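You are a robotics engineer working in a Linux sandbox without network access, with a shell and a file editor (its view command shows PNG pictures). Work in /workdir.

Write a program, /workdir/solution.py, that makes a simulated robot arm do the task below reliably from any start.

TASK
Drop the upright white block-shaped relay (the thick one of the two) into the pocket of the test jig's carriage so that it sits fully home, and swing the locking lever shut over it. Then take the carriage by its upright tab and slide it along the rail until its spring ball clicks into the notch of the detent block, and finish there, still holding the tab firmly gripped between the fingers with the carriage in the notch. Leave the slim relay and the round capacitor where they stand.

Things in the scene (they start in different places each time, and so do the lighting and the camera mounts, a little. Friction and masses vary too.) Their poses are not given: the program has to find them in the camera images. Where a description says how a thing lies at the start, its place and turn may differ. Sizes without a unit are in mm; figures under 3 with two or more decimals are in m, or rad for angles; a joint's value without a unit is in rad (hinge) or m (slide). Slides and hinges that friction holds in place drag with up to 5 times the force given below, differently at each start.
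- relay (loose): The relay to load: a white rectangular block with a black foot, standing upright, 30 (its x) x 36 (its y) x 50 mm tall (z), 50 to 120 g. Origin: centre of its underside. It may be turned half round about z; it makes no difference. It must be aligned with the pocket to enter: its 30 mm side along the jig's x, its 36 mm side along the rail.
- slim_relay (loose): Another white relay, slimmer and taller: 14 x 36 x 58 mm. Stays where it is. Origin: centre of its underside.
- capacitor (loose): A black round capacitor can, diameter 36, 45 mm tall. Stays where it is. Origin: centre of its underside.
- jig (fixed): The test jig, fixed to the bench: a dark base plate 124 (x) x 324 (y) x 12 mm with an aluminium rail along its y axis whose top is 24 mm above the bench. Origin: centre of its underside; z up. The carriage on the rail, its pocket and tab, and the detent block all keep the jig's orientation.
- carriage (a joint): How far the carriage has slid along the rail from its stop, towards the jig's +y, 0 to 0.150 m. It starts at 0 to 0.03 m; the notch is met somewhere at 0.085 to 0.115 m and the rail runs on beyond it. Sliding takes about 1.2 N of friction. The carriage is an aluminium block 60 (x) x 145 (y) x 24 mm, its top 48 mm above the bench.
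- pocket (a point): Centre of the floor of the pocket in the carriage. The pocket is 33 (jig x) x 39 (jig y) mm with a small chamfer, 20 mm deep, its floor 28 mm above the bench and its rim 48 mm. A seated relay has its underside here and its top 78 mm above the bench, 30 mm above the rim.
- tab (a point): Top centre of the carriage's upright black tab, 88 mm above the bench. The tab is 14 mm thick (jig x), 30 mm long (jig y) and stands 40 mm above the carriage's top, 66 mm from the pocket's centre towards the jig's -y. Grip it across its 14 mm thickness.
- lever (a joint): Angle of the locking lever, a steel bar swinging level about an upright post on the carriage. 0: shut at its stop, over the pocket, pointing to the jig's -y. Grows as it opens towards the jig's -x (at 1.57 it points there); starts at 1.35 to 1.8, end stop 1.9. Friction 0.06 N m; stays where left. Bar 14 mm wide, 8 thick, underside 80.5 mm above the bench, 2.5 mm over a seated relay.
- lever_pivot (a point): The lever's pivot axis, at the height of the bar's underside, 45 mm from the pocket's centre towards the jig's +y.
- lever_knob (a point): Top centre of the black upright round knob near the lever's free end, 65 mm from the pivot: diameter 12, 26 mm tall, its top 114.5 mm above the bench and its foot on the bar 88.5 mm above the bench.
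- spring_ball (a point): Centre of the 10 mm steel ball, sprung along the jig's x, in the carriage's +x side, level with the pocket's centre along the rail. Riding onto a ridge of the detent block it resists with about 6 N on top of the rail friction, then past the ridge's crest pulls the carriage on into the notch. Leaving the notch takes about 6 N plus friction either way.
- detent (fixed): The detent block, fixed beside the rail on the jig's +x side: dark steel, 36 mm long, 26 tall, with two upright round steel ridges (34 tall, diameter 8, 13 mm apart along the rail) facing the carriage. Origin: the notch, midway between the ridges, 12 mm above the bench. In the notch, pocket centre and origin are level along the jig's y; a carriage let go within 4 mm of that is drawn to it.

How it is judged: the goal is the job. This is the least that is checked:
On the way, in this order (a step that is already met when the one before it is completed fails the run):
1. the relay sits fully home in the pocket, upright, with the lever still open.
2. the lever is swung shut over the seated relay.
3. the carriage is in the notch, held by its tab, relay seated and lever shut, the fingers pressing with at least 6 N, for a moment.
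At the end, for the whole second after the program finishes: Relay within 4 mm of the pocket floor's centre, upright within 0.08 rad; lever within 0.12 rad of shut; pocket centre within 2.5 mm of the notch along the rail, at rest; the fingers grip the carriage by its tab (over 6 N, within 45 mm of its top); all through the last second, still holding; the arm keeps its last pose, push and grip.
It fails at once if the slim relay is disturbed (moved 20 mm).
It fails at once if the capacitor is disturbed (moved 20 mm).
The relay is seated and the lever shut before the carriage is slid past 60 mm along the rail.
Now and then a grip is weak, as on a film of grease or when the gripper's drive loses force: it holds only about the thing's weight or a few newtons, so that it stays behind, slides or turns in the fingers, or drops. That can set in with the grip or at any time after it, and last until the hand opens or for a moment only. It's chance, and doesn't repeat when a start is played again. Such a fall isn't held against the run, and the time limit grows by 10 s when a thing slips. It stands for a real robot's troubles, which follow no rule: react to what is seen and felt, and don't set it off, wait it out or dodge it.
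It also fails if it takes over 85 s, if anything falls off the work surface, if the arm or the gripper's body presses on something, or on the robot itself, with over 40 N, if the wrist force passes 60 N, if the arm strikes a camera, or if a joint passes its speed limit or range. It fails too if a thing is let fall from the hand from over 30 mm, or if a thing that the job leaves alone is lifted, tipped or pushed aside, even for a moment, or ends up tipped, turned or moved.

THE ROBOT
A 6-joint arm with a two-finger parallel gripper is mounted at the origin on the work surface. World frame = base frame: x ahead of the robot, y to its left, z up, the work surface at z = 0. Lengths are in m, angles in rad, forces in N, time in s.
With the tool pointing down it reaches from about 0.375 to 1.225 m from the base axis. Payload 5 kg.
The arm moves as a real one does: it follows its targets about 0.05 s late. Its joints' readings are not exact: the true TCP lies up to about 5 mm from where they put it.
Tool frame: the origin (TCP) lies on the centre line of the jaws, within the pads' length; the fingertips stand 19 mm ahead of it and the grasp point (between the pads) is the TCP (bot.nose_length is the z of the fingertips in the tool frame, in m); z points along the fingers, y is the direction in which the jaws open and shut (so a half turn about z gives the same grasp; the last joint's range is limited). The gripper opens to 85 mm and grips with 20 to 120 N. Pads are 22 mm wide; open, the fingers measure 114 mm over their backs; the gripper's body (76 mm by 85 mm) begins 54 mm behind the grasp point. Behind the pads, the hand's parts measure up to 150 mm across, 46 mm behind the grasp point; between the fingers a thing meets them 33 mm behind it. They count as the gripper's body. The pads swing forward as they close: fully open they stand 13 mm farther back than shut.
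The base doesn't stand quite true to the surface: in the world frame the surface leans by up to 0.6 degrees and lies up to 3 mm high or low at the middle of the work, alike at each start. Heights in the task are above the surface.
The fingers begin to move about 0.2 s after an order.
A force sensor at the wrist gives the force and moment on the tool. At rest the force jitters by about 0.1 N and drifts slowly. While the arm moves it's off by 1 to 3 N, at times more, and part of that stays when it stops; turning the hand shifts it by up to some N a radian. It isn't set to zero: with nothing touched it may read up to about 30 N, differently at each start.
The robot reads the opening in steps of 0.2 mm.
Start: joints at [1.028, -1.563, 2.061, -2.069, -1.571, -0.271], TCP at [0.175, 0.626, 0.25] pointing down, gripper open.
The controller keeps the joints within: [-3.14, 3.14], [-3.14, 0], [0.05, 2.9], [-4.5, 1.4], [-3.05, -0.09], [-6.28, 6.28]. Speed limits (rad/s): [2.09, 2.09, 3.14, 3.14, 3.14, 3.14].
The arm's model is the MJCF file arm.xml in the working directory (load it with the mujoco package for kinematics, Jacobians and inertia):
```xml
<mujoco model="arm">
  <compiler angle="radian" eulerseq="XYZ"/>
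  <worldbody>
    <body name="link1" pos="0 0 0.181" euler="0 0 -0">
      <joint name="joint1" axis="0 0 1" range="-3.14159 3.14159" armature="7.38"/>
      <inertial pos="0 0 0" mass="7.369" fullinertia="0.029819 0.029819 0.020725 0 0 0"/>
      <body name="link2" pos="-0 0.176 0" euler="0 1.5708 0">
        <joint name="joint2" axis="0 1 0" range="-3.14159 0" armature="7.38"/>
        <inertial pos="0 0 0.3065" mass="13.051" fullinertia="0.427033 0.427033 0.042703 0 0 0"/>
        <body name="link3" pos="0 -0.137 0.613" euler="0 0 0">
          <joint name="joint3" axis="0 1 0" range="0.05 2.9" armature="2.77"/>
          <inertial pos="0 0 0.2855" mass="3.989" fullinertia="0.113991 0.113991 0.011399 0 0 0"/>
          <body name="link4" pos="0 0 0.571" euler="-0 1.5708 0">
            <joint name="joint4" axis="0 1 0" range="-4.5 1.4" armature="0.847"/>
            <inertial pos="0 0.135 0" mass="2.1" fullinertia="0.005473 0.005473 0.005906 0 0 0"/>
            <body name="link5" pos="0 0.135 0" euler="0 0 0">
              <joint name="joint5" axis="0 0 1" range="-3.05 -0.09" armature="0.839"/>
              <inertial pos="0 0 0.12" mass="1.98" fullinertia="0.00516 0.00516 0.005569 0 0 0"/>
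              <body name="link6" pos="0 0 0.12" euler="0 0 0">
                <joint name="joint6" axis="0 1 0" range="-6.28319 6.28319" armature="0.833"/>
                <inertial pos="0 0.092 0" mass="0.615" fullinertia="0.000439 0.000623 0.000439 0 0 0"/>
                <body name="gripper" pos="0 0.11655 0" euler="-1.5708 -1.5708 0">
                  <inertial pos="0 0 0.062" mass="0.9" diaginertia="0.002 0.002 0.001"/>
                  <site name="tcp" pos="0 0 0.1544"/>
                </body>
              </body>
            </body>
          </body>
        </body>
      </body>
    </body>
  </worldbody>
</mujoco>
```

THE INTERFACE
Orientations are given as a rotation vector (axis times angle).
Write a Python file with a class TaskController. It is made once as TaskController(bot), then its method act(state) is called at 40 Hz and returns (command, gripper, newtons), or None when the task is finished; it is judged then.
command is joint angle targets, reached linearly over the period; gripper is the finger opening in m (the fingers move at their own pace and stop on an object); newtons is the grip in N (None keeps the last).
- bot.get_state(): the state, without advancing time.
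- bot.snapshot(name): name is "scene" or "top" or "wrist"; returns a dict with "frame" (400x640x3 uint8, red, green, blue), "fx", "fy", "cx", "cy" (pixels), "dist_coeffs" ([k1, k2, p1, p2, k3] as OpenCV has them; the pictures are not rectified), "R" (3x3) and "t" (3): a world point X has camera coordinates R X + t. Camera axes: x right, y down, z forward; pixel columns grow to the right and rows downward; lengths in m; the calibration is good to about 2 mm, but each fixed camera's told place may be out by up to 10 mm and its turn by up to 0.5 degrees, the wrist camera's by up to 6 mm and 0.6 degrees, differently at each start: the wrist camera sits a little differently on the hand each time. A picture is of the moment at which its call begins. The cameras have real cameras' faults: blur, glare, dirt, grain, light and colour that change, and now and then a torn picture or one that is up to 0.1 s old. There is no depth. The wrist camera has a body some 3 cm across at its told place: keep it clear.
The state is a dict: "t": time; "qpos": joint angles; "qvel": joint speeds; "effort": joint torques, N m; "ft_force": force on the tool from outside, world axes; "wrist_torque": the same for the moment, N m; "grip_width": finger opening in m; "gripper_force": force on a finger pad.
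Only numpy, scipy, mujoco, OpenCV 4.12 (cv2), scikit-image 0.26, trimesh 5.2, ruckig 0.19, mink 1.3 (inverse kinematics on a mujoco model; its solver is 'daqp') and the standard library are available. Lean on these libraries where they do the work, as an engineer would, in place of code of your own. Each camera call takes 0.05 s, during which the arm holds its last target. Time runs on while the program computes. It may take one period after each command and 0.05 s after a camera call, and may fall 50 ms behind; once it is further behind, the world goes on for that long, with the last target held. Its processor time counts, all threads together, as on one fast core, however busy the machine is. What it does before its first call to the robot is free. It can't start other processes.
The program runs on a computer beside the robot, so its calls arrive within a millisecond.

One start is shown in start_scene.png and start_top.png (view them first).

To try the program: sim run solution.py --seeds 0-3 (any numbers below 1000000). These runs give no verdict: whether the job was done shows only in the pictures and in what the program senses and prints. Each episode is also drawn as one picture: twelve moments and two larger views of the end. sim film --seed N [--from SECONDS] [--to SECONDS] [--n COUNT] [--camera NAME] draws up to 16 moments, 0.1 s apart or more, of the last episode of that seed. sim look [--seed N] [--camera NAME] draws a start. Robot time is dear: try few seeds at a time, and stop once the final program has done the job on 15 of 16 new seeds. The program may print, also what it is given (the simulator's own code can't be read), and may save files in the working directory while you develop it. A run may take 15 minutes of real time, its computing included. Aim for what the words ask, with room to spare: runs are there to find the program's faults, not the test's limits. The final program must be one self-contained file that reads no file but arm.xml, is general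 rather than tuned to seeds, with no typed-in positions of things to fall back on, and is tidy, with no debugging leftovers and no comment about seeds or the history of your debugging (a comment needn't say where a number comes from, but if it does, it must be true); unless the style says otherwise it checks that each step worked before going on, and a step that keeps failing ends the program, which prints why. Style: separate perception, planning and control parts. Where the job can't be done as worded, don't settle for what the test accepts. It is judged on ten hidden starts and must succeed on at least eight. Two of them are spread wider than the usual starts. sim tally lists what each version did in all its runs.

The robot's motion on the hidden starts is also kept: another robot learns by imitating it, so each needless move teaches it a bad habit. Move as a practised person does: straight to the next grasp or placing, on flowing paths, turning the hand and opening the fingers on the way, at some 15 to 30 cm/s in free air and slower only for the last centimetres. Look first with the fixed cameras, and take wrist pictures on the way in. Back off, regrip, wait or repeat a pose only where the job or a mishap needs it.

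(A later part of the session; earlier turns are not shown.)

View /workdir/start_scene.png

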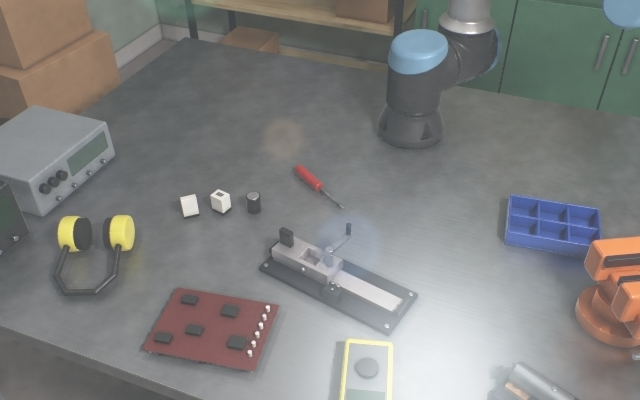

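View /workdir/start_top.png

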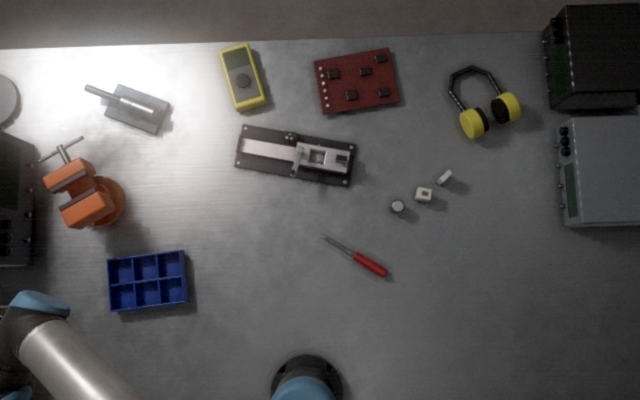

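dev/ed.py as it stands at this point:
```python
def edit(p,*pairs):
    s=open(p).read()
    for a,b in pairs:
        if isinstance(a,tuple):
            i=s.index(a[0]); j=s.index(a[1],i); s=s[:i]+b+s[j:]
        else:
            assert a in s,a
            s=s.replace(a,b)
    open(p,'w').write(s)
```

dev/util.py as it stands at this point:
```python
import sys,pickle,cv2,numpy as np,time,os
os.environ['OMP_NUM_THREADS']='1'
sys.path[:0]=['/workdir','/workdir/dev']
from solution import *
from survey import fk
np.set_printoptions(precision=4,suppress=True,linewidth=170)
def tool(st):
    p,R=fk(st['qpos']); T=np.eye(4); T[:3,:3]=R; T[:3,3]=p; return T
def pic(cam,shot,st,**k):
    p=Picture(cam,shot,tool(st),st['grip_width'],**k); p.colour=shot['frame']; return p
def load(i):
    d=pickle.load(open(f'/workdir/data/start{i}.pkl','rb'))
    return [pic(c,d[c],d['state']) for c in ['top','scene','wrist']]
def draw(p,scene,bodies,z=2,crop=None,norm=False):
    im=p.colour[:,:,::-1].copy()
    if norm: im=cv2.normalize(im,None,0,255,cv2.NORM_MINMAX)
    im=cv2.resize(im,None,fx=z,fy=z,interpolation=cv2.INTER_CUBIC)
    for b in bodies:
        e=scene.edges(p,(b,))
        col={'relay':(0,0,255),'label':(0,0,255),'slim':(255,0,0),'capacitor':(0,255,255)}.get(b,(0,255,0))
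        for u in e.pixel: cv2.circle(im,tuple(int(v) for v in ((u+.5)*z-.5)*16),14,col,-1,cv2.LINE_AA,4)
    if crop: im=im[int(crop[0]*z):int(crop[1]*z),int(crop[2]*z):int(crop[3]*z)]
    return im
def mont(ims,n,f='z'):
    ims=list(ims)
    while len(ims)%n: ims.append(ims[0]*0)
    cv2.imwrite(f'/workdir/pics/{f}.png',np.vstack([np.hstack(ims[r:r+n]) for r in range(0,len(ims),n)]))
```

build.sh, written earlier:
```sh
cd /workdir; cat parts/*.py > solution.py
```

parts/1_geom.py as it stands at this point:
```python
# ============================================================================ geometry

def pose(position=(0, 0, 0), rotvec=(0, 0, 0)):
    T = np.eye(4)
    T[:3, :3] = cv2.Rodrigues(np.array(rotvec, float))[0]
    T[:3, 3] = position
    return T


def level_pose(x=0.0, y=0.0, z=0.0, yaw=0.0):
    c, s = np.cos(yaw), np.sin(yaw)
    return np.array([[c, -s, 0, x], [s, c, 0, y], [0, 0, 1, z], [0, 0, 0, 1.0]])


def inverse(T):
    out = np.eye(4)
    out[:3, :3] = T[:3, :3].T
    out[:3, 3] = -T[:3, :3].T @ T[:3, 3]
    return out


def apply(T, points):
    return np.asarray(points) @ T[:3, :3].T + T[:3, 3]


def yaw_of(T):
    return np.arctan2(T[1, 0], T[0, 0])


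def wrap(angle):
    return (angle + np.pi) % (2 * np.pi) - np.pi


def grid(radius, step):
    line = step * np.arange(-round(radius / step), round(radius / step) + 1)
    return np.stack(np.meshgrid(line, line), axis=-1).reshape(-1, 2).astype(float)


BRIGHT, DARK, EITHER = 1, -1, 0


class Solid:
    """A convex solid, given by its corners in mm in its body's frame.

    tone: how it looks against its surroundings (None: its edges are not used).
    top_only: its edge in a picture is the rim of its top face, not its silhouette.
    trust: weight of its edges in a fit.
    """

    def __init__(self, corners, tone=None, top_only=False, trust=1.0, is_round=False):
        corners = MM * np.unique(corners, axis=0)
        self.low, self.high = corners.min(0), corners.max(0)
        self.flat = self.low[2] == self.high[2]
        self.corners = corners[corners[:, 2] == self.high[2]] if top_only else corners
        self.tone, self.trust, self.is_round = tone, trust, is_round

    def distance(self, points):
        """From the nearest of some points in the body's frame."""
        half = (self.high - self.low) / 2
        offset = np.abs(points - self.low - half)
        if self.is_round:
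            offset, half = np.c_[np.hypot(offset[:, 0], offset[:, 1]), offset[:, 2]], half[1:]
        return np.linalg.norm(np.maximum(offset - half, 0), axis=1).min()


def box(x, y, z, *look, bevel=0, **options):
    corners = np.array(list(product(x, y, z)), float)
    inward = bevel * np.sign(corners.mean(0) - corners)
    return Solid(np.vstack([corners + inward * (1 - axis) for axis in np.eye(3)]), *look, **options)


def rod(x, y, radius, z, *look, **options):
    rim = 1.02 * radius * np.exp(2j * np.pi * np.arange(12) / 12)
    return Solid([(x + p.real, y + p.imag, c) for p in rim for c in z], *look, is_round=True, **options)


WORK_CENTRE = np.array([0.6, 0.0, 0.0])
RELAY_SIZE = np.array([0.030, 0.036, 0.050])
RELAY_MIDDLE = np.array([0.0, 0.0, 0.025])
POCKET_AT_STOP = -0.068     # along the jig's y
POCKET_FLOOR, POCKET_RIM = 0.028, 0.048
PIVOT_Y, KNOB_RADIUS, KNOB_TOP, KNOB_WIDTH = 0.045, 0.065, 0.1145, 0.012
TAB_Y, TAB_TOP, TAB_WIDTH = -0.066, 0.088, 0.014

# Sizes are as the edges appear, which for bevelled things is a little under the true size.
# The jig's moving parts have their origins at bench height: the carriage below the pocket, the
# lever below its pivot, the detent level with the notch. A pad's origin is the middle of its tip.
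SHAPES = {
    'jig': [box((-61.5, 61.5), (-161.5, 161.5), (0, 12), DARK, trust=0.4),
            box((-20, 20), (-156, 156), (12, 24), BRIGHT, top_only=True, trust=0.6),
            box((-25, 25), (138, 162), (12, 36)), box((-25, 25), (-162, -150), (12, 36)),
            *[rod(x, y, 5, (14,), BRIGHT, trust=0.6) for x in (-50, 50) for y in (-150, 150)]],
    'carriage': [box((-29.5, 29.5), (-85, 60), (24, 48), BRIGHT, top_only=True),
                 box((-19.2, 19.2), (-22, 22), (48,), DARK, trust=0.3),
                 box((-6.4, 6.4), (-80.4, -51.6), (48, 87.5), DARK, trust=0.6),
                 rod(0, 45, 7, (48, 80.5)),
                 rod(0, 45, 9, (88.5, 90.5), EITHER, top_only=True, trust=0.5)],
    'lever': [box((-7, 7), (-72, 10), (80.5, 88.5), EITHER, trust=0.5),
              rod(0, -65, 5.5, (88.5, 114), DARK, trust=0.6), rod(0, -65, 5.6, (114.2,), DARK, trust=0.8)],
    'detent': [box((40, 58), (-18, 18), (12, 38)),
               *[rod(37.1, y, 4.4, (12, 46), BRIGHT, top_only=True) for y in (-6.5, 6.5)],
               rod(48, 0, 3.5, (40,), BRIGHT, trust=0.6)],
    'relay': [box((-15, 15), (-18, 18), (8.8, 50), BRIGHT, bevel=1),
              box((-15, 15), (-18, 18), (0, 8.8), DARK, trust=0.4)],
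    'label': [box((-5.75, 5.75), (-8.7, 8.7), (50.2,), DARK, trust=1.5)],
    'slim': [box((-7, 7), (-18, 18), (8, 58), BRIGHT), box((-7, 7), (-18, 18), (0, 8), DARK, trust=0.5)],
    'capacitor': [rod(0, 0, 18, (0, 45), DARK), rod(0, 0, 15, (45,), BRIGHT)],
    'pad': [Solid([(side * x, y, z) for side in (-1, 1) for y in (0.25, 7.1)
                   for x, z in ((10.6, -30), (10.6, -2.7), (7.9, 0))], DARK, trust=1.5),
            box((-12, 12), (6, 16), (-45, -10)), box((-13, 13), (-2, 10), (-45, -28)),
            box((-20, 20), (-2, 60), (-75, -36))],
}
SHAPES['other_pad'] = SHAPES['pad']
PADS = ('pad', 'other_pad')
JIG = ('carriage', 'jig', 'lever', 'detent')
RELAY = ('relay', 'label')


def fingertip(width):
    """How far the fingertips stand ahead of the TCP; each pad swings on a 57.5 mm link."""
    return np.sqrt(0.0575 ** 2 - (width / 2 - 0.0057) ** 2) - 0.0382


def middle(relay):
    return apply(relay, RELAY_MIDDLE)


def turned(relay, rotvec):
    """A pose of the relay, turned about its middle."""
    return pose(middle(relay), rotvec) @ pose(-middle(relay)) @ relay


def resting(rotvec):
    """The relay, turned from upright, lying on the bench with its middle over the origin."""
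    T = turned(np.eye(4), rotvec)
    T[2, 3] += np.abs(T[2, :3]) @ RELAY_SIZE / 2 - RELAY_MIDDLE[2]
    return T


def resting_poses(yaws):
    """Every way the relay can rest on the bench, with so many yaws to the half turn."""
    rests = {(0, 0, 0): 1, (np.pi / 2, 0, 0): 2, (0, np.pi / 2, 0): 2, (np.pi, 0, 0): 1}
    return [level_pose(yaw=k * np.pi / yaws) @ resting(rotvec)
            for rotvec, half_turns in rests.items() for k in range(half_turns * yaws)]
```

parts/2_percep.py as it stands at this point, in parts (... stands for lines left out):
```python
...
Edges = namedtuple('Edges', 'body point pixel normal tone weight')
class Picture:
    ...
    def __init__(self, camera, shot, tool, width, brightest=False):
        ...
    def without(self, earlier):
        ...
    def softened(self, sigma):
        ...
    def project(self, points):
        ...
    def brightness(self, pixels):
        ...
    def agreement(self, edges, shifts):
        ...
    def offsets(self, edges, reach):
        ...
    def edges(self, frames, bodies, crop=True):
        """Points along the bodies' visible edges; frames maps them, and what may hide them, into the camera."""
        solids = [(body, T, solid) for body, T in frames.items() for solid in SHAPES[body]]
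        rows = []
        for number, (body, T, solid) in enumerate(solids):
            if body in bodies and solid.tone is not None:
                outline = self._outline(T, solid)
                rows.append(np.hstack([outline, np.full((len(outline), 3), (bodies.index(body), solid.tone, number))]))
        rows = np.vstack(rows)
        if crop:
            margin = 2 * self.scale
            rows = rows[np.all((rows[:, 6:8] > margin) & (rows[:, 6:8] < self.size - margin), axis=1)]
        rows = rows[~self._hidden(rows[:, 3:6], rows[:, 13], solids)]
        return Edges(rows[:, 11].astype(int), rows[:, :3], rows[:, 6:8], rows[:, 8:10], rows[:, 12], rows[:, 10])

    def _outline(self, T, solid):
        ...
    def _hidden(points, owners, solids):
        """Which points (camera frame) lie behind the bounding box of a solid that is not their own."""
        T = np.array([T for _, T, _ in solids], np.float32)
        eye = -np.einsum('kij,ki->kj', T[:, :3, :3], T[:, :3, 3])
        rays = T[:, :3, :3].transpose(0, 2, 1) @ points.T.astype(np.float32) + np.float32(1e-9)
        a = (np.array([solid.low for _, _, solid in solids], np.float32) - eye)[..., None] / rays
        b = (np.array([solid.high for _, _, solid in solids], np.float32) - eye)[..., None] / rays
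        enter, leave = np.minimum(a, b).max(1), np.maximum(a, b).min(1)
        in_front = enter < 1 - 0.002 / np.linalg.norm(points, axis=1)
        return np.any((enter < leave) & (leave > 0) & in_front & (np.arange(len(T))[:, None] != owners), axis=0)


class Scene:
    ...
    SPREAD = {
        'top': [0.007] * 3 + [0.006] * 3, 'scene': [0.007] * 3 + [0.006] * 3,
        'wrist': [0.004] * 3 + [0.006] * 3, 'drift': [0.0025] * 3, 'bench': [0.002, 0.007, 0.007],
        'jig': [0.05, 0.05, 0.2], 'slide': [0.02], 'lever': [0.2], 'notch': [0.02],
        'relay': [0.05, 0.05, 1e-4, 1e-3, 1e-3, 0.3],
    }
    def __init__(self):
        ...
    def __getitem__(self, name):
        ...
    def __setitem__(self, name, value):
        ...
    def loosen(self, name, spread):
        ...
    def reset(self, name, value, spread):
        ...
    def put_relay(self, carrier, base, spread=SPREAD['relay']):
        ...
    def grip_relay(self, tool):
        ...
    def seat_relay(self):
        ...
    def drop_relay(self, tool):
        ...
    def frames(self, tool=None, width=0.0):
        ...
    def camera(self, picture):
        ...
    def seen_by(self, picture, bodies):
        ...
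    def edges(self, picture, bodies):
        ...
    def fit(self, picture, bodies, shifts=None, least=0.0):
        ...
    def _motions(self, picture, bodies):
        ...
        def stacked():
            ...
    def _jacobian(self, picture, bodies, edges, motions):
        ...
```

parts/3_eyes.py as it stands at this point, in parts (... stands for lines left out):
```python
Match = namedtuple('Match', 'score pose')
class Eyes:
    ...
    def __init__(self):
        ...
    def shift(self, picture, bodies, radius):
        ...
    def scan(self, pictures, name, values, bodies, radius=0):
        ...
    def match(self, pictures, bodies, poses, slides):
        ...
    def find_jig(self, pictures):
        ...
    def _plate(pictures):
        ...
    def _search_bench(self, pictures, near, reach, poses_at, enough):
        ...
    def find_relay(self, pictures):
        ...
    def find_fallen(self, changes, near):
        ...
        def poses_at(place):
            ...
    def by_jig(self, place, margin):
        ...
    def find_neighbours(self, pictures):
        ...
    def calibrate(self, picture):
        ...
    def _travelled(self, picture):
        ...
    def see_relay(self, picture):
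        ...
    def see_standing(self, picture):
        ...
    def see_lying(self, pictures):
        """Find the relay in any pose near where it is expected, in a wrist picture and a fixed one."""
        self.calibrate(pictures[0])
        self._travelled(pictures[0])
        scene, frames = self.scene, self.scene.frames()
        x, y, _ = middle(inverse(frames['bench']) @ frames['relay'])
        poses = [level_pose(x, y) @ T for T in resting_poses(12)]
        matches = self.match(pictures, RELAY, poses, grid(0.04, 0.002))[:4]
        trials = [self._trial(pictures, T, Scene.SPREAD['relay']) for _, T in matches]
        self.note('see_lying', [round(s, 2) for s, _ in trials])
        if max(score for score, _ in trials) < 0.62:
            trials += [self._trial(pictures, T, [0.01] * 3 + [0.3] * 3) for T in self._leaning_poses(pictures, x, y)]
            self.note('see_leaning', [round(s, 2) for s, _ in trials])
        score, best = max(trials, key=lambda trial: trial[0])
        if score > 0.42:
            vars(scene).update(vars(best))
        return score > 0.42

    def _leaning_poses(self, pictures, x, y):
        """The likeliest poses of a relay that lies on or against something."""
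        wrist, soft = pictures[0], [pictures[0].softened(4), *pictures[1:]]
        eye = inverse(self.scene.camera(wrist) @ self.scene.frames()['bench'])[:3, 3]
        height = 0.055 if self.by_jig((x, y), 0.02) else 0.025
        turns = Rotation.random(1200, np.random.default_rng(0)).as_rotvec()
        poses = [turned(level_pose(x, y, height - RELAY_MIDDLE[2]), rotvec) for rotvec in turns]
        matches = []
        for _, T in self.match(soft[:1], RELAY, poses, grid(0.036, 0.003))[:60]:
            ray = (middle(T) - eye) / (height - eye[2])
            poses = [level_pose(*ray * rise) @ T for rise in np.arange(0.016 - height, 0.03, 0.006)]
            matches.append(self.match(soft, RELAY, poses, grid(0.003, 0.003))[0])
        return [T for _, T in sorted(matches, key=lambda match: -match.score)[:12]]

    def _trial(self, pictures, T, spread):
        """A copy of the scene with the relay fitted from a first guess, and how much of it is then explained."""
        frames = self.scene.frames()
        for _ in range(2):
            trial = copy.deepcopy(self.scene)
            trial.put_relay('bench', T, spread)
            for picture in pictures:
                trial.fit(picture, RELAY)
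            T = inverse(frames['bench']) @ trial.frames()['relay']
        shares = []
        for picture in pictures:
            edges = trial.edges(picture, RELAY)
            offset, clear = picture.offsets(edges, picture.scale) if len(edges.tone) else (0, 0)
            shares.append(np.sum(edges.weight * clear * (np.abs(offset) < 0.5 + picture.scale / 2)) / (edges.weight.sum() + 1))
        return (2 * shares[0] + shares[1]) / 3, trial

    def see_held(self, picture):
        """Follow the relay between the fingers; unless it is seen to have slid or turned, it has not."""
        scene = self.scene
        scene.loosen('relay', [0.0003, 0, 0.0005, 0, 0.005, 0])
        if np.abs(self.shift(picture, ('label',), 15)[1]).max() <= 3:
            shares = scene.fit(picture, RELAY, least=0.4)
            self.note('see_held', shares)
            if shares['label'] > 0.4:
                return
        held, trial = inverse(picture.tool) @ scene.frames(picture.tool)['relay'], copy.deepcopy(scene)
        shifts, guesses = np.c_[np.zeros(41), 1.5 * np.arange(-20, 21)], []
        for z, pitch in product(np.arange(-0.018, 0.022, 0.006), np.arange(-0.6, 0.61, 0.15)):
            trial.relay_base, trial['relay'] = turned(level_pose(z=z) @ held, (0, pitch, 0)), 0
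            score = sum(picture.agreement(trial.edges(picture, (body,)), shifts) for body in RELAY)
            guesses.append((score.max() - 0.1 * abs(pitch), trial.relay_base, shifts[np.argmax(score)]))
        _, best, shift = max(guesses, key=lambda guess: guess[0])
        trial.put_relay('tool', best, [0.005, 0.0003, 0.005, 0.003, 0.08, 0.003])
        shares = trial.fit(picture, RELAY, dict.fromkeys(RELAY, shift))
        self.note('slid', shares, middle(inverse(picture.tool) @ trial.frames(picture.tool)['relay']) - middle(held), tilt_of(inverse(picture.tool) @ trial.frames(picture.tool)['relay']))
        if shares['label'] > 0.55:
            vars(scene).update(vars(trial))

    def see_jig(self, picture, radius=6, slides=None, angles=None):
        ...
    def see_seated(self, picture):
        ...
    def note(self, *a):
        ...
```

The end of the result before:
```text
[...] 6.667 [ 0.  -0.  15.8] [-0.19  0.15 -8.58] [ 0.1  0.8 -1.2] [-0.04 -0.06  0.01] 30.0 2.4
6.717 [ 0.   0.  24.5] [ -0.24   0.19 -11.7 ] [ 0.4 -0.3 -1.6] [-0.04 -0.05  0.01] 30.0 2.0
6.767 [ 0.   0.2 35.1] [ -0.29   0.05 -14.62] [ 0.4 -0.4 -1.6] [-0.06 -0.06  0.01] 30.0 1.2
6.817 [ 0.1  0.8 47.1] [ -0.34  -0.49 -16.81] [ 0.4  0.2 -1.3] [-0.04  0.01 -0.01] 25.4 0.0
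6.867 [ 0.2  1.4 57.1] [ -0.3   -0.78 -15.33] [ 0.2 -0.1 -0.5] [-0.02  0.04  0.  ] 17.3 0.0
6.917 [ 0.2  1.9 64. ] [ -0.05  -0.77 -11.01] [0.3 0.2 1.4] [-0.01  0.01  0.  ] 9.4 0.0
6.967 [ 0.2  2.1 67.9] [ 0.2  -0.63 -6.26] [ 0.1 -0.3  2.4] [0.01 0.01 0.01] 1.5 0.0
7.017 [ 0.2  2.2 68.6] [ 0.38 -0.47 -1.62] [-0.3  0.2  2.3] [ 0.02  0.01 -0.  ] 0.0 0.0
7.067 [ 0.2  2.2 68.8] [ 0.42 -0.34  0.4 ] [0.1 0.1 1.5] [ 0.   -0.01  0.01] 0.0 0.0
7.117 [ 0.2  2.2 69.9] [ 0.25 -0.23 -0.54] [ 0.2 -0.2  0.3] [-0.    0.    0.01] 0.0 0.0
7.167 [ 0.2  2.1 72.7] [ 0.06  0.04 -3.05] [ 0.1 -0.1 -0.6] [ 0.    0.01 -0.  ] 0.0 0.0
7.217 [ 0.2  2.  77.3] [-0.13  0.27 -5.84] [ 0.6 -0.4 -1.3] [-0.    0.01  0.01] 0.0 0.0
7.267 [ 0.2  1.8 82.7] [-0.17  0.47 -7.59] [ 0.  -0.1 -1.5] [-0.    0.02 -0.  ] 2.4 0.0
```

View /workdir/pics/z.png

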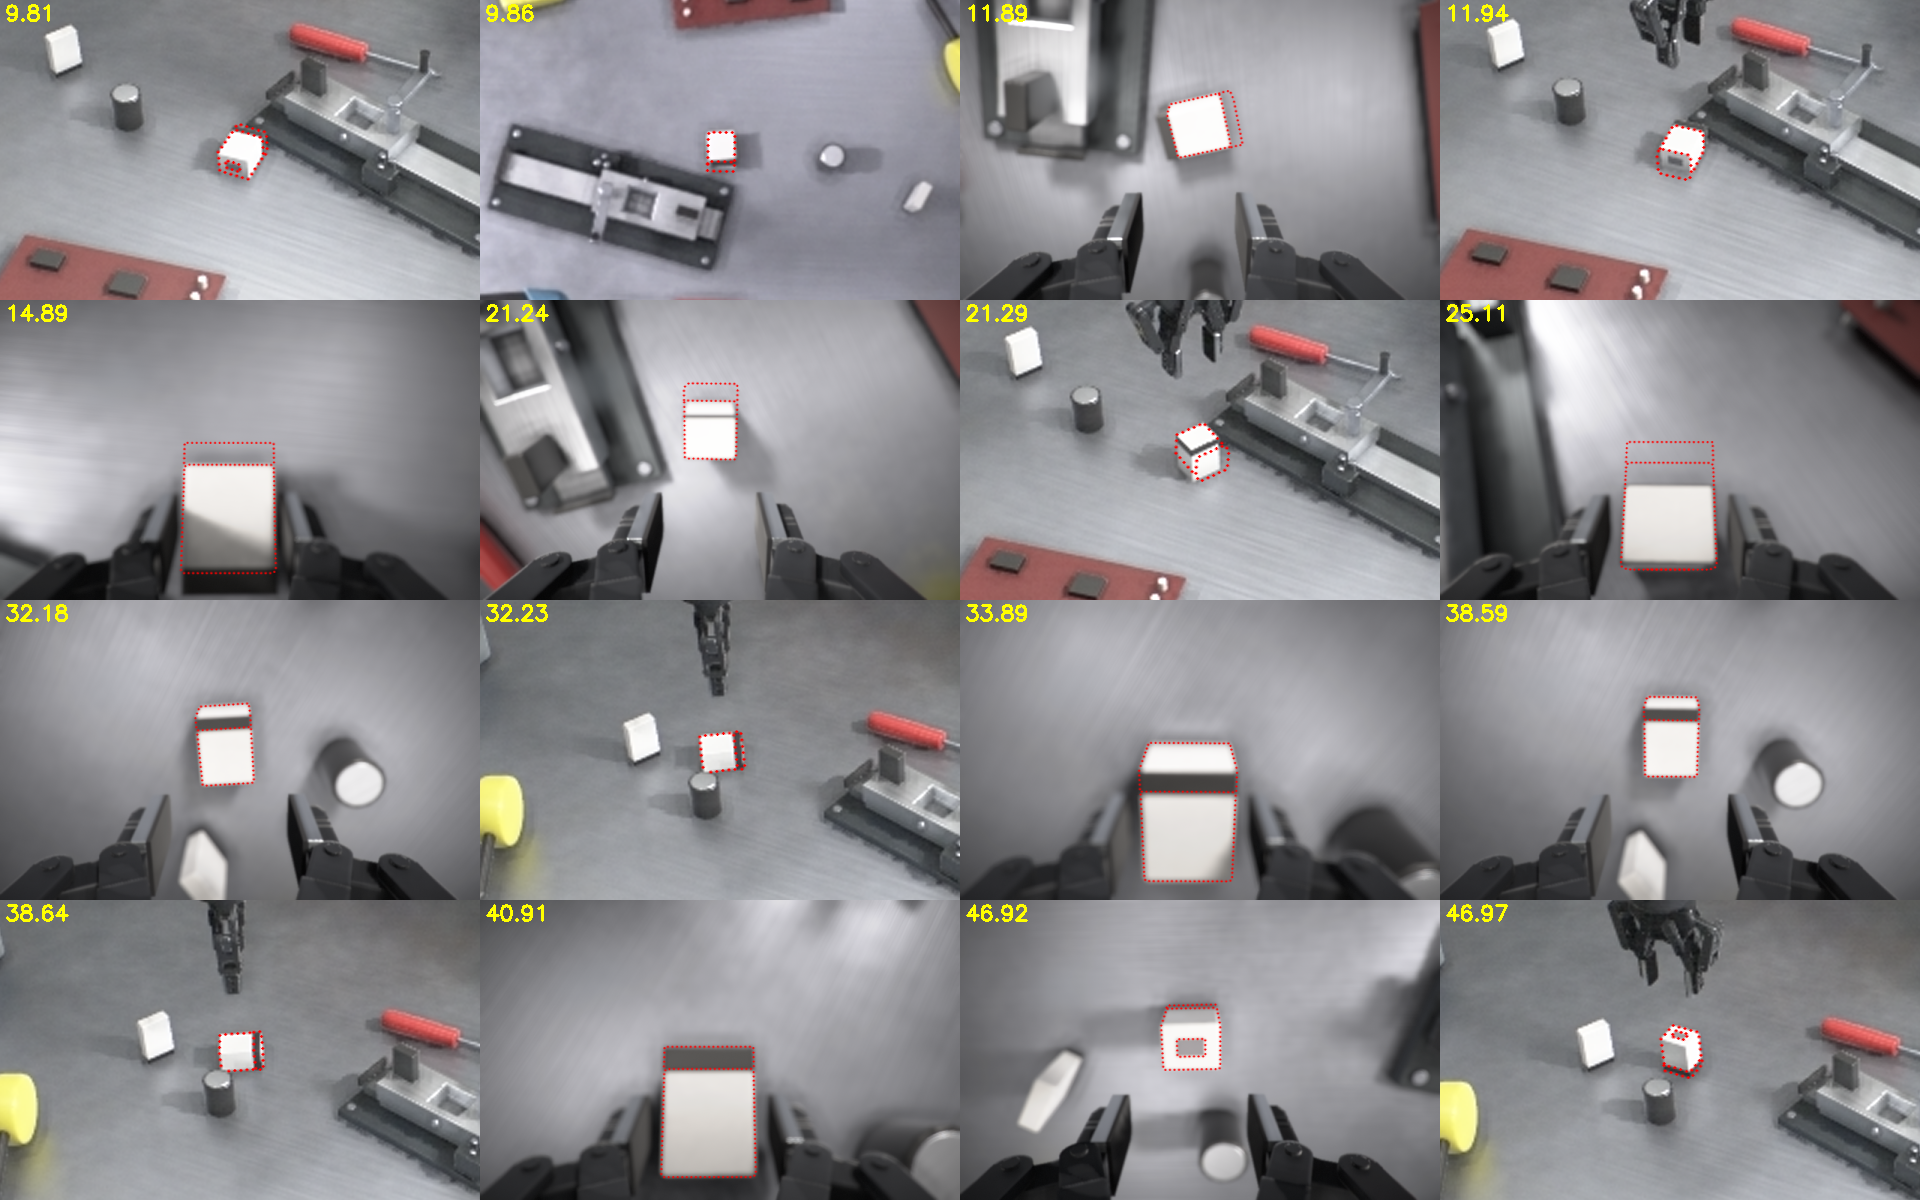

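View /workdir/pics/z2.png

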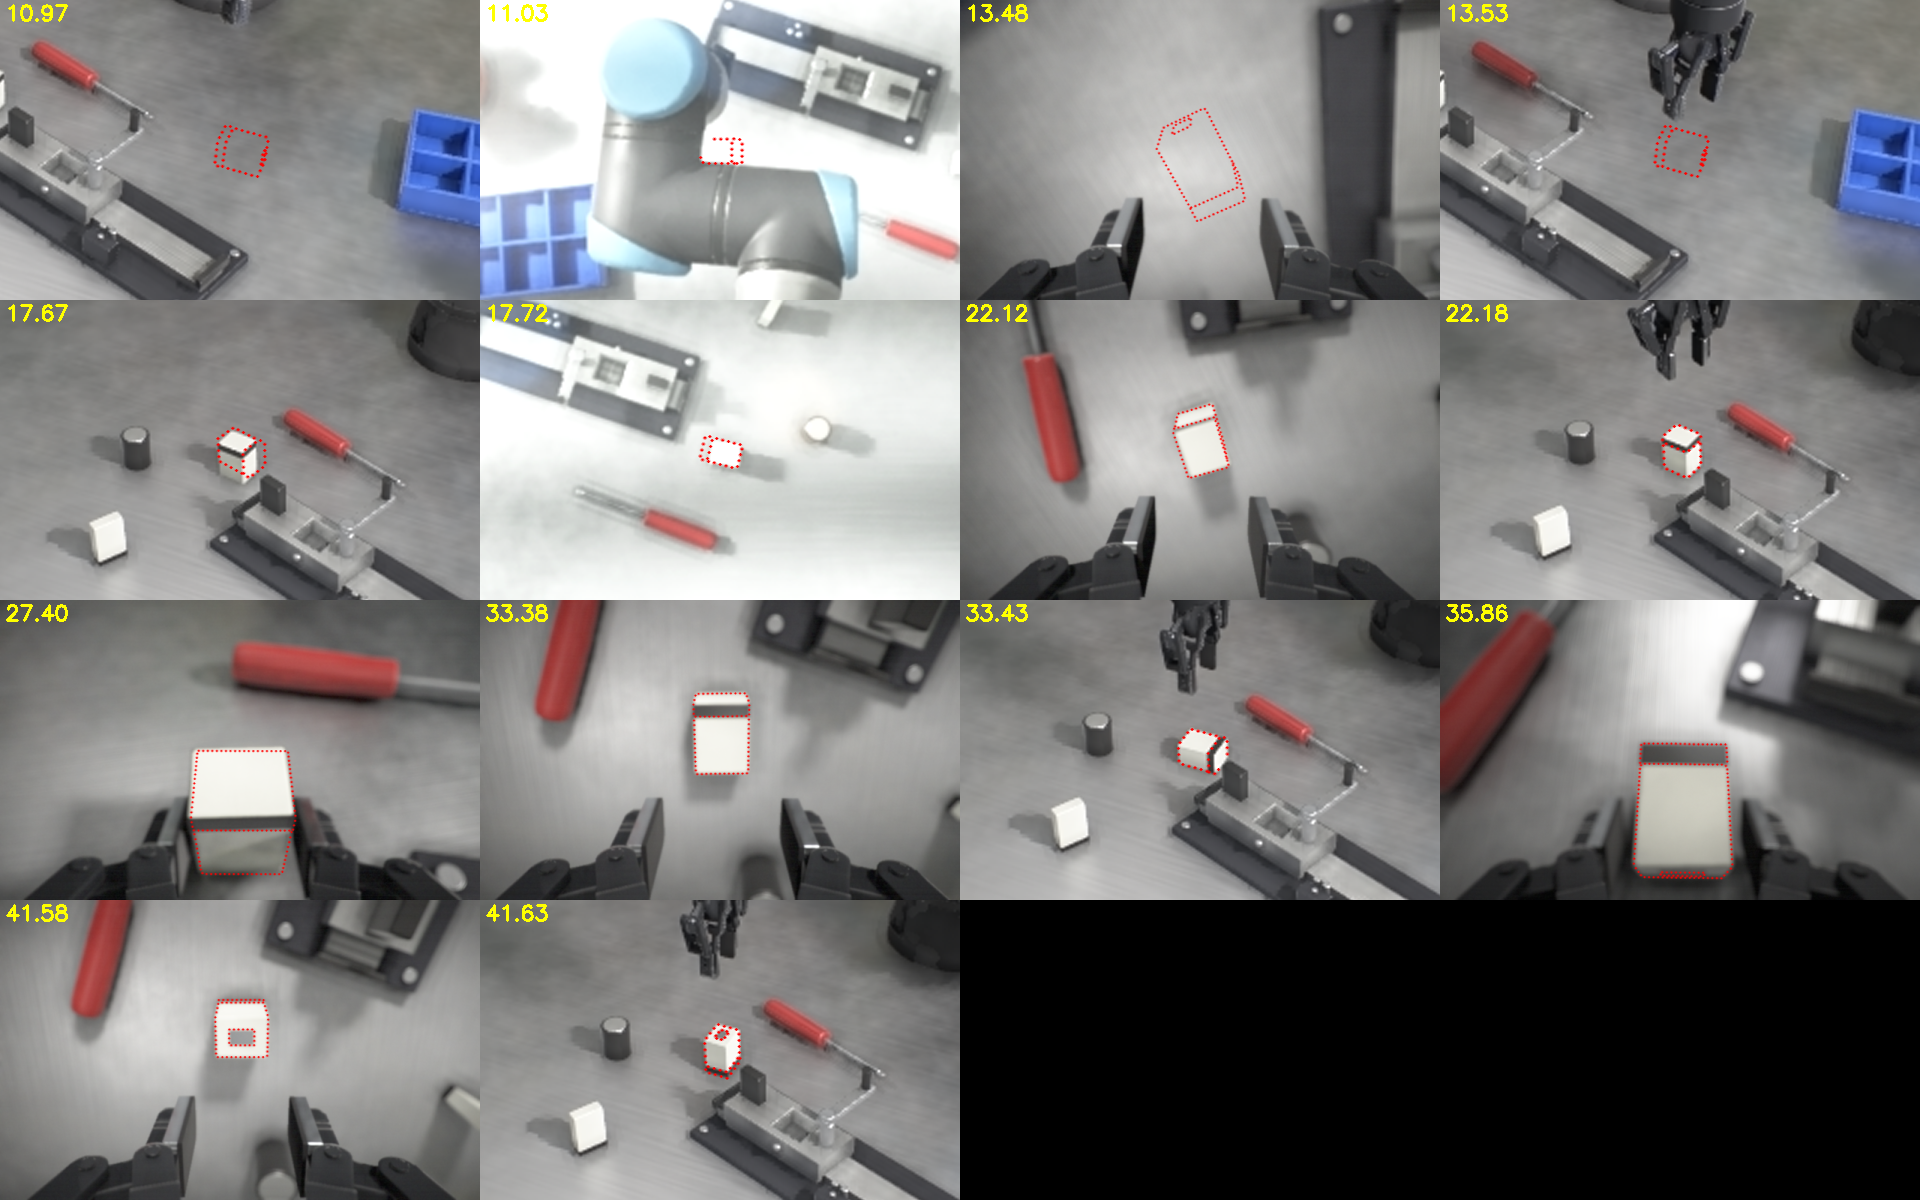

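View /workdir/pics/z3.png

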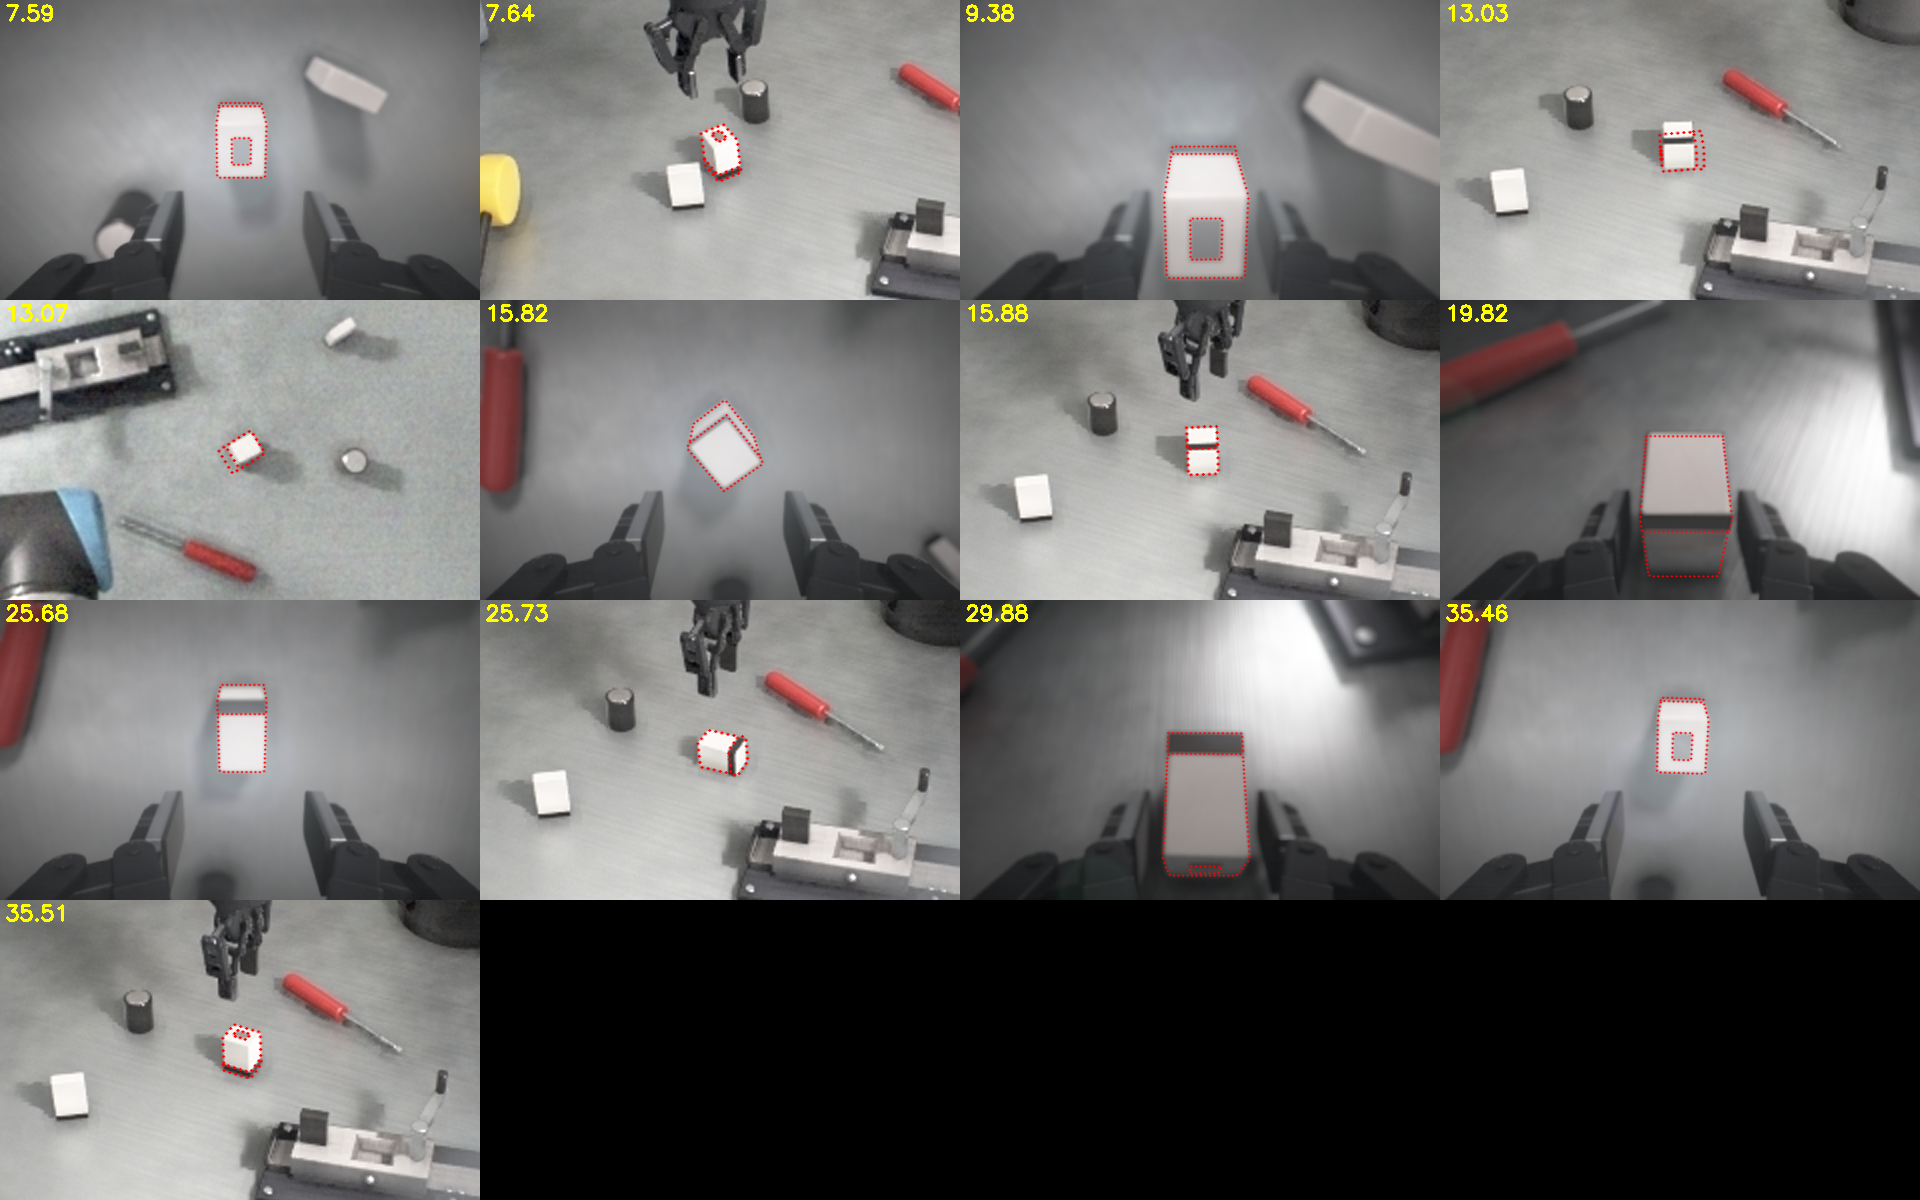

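```bash
cd /workdir; export OMP_NUM_THREADS=1; python - <<'E'
import sys; sys.path.insert(0,'dev')
from ed import edit
edit('parts/1_geom.py',
("""    trust: weight of its edges in a fit.
""","""    trust: weight of its edges in a fit.
    facing: for a flat marking, the direction from which it can be seen.
"""),
("trust=1.0, is_round=False):","trust=1.0, facing=None, is_round=False):"),
("self.flat = self.low[2] == self.high[2]","self.flat = np.any(self.low == self.high)"),
("self.tone, self.trust, self.is_round = tone, trust, is_round\n","""self.tone, self.trust, self.facing, self.is_round = tone, trust, facing, is_round

    def shows(self, T):
        \"\"\"Whether it has edges to offer to a camera in whose frame its body is at T.\"\"\"
        if self.facing is None:
            return self.tone is not None
        ray = apply(T, (self.low + self.high) / 2)
        return -ray @ T[:3, :3] @ self.facing > 0.2 * np.linalg.norm(ray)
"""),
("""              box((-15, 15), (-18, 18), (0, 8.8), DARK, trust=0.4)],""","""              box((-15, 15), (-18, 18), (0, 8.8)),
              box((-14.5, 14.5), (-17.5, 17.5), (0,), BRIGHT, facing=(0, 0, -1)),
              *[box((15 * side,), (-18, 18), (0, 8.8), DARK, trust=0.5, facing=(side, 0, 0)) for side in (-1, 1)],
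              *[box((-15, 15), (18 * side,), (0, 8.8), DARK, trust=0.5, facing=(0, side, 0)) for side in (-1, 1)]],"""),
("(50.2,), DARK, trust=1.5)]","(50.2,), DARK, trust=1.5, facing=(0, 0, 1))]"))
edit('parts/2_percep.py',
("        rows = []\n","        rows = [np.zeros((0, 14))]\n"),
("if body in bodies and solid.tone is not None:","if body in bodies and solid.shows(T):"),
("        T = np.array([T for _, T, _ in solids], np.float32)\n","        T = np.array([T for _, T, _ in solids], np.float32)\n"),
("        rows = rows[~self._hidden(rows[:, 3:6], rows[:, 13], solids)]\n","""        blockers = [(number, T, solid) for number, (_, T, solid) in enumerate(solids) if not solid.flat]
        rows = rows[~self._hidden(rows[:, 3:6], rows[:, 13], blockers)]
"""),
("(np.arange(len(T))[:, None] != owners), axis=0)","(numbers[:, None] != owners), axis=0)"),
("        T = np.array([T for _, T, _ in solids], np.float32)\n","        numbers = np.array([number for number, _, _ in solids])\n        T = np.array([T for _, T, _ in solids], np.float32)\n"),
)
edit('parts/3_eyes.py',
(("        shares = []\n        for picture in pictures:","    def see_held"),'''        evidence = 0
        for picture in pictures:
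            edges = trial.edges(picture, RELAY)
            if len(edges.tone):
                offset, clear = picture.offsets(edges, picture.scale)
                evidence += edges.weight @ (clear ** 2 * (np.abs(offset) < 0.5 + picture.scale / 2) - 0.3)
        return evidence, trial

'''),
("and how much of it is then explained.","and the evidence for it: edges found less edges missing."),
("""        matches = self.match(pictures, RELAY, poses, grid(0.04, 0.002))[:4]
        trials = [self._trial(pictures, T, Scene.SPREAD['relay']) for _, T in matches]
""","""        trials = [self._trial(pictures, T, Scene.SPREAD['relay'])
                  for T in self._distinct(self.match(pictures, RELAY, poses, grid(0.04, 0.002)), 5)]
"""),
("        return [T for _, T in sorted(matches, key=lambda match: -match.score)[:12]]\n","""        return self._distinct(sorted(matches, key=lambda match: -match.score), 10)

    @staticmethod
    def _distinct(matches, count):
        \"\"\"The first few poses that do not merely repeat an earlier one.\"\"\"
        poses = []
        for _, T in matches:
            if len(poses) < count and not any(T[:3, 2] @ U[:3, 2] > 0.96 and abs(T[:3, 0] @ U[:3, 0]) > 0.96
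                                              and np.linalg.norm(T[:3, 3] - U[:3, 3]) < 0.012 for U in poses):
                poses.append(T)
        return poses
"""))
E
sh dev/build.sh
cat > dev/t6.py <<'E'
from util import *
Eyes.note=lambda e,*a: print('   ',a[0],*[np.round(x,2) for x in a[1:2]])
ims=[]
for f in sys.argv[1:]:
    d=pickle.load(open(f'data/{f}.pkl','rb')); sh=d['shots']
    first=[pic(s['cam'],s['shot'],s['st']) for s in sh[:2]]
    for k in range(3,len(sh)-1):
        E=Eyes(); vars(E.scene).update(copy.deepcopy(sh[k+1]['before'])); E.calibrated=True; E.last_place=tool(sh[k]['st'])[:3,3]
        P=[pic(s['cam'],s['shot'],s['st']) for s in sh[k:k+2]]; t0=time.process_time()
        if (sh[k]['cam'],sh[k+1]['cam'])==('scene','top'):
            print(f,'%.1f'%sh[k]['st']['t']); E.find_fallen([p.without(q) for p,q in zip(P,first)],middle(E.scene.frames()['relay'])); print('   ',middle(E.scene.frames()['relay']),time.process_time()-t0)
        if (sh[k]['cam'],sh[k+1]['cam'])==('wrist','scene') and sh[k+2]['cam']!='top':
            print(f,'%.1f'%sh[k]['st']['t']); ok=E.see_lying(P); T=E.scene.frames()['relay']; print('   ',ok,middle(T),T[:3,2],time.process_time()-t0)
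            row=[]
            for p,z,r in zip(P,(1.25,5),(100,25)):
                u=p.project(middle(E.scene.seen_by(p,['relay'])['relay'])).astype(int); u=np.clip(u,r,(640-r,400-r)); row.append(cv2.resize(draw(p,E.scene,RELAY,z,(u[1]-r,u[1]+r,u[0]-r,u[0]+r)),(240,240)))
            ims.append(np.hstack(row))
mont(ims,4)
E
sed -i 's/max(score for score, _ in trials) < 0.62/max(score for score, _ in trials) < 5/; s/score > 0.42/score > 2/' parts/3_eyes.py; sh dev/build.sh; python dev/t6.py drop9 drop10 drop11
```

View /workdir/pics/z.png

```text
drop9 7.6
    cal [0.84 0.88]
    see_lying [11.87 11.86  0.72 -0.13 11.87]
    True [ 0.5227 -0.2805  0.0216] [-0.003  -0.0084  1.    ] 0.9257541039999999
drop9 13.0
    find_fallen 0.48
    [ 0.4377 -0.1454  0.0229] 0.6516249459999996
drop9 15.8
    cal [0.88 0.88]
    see_lying [10.41  4.3   0.5   0.86  0.26]
    True [ 0.4372 -0.1463  0.0219] [ 0.0045  0.0048 -1.    ] 1.2040101290000003
drop9 25.7
    cal [0.89 0.85]
    see_lying [9.67 7.75 1.38 1.95 1.17]
    True [ 0.4377 -0.1441  0.0159] [ 0.0041 -0.9999 -0.0098] 0.9027669099999995
drop9 35.5
    cal [0.89 0.84]
    see_lying [12.98 12.98  2.97 12.98  2.46]
    True [ 0.4386 -0.1406  0.0222] [-0.0033 -0.0079  1.    ] 1.2970184040000001
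drop10 9.8
    find_fallen 0.34
    [ 0.5717 -0.1306  0.0133] 0.9930547110000001
drop10 11.9
    cal [0.72 0.9 ]
    see_lying [8.98 3.26 1.94 0.05 4.39]
    True [ 0.5704 -0.1303  0.0137] [0.9953 0.0966 0.0007] 1.2650961799999996
drop10 21.2
    cal [0.36 0.74]
    see_lying [9.88 4.4  0.9  1.24 9.88]
    True [ 0.5789 -0.1302  0.0241] [ 0.0001  0.0066 -1.    ] 1.2899102800000009
drop10 32.2
    cal [0.76 0.65]
    see_lying [8.05 6.21 4.22 2.31 1.48]
    True [ 0.4785 -0.3091  0.0124] [ 0.5421 -0.8403 -0.0061] 1.2532281699999999
drop10 38.6
    cal [0.76 0.64]
    see_lying [7.51 6.43 3.01 1.82 1.95]
    True [ 0.479  -0.3017  0.012 ] [ 0.4848 -0.8746 -0.0071] 1.3077204350000002
drop10 46.9
    cal [0.88 0.9 ]
    see_lying [11.9  11.87  4.03 -0.36  4.27]
    True [ 0.475  -0.3018  0.0214] [-0.0004 -0.0072  1.    ] 1.1476498270000004
drop11 11.0
    find_fallen 0.29
    [ 0.395  -0.1769  0.0213] 4.316153110000002
drop11 13.5
    cal [0.88 0.9 ]
    see_lying [-4.84 -4.63 -3.99 -4.4  -4.36]
    see_leaning [-4.84 -4.63 -3.99 -4.4  -4.36 -4.48 -3.35 -4.61 -2.91 -4.34 -3.99 -4.1  -5.73 -4.95 -3.36]
    False [0.4124 0.1535 0.0561] [-0.      1.      0.0054] 8.50069191
drop11 17.7
    find_fallen 0.38
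    [ 0.3948 -0.1763  0.0212] 1.995282006
drop11 22.1
    cal [0.89 0.89]
    see_lying [9.56 3.84 9.45 5.21 1.74]
    True [ 0.3962 -0.1757  0.0233] [-0.0005  0.0055 -1.    ] 0.9408659969999995
drop11 33.4
    cal [0.9  0.88]
    see_lying [7.8  7.48 1.01 0.71 1.19]
    True [ 0.3968 -0.1725  0.0129] [ 0.0077 -0.9999 -0.007 ] 1.040903954000001
drop11 41.6
    cal [0.89 0.87]
    see_lying [12.21  2.75  0.78 12.07 12.07]
    True [ 0.3996 -0.1673  0.0232] [ 0.0011 -0.0061  1.    ] 1.0269147169999968
```

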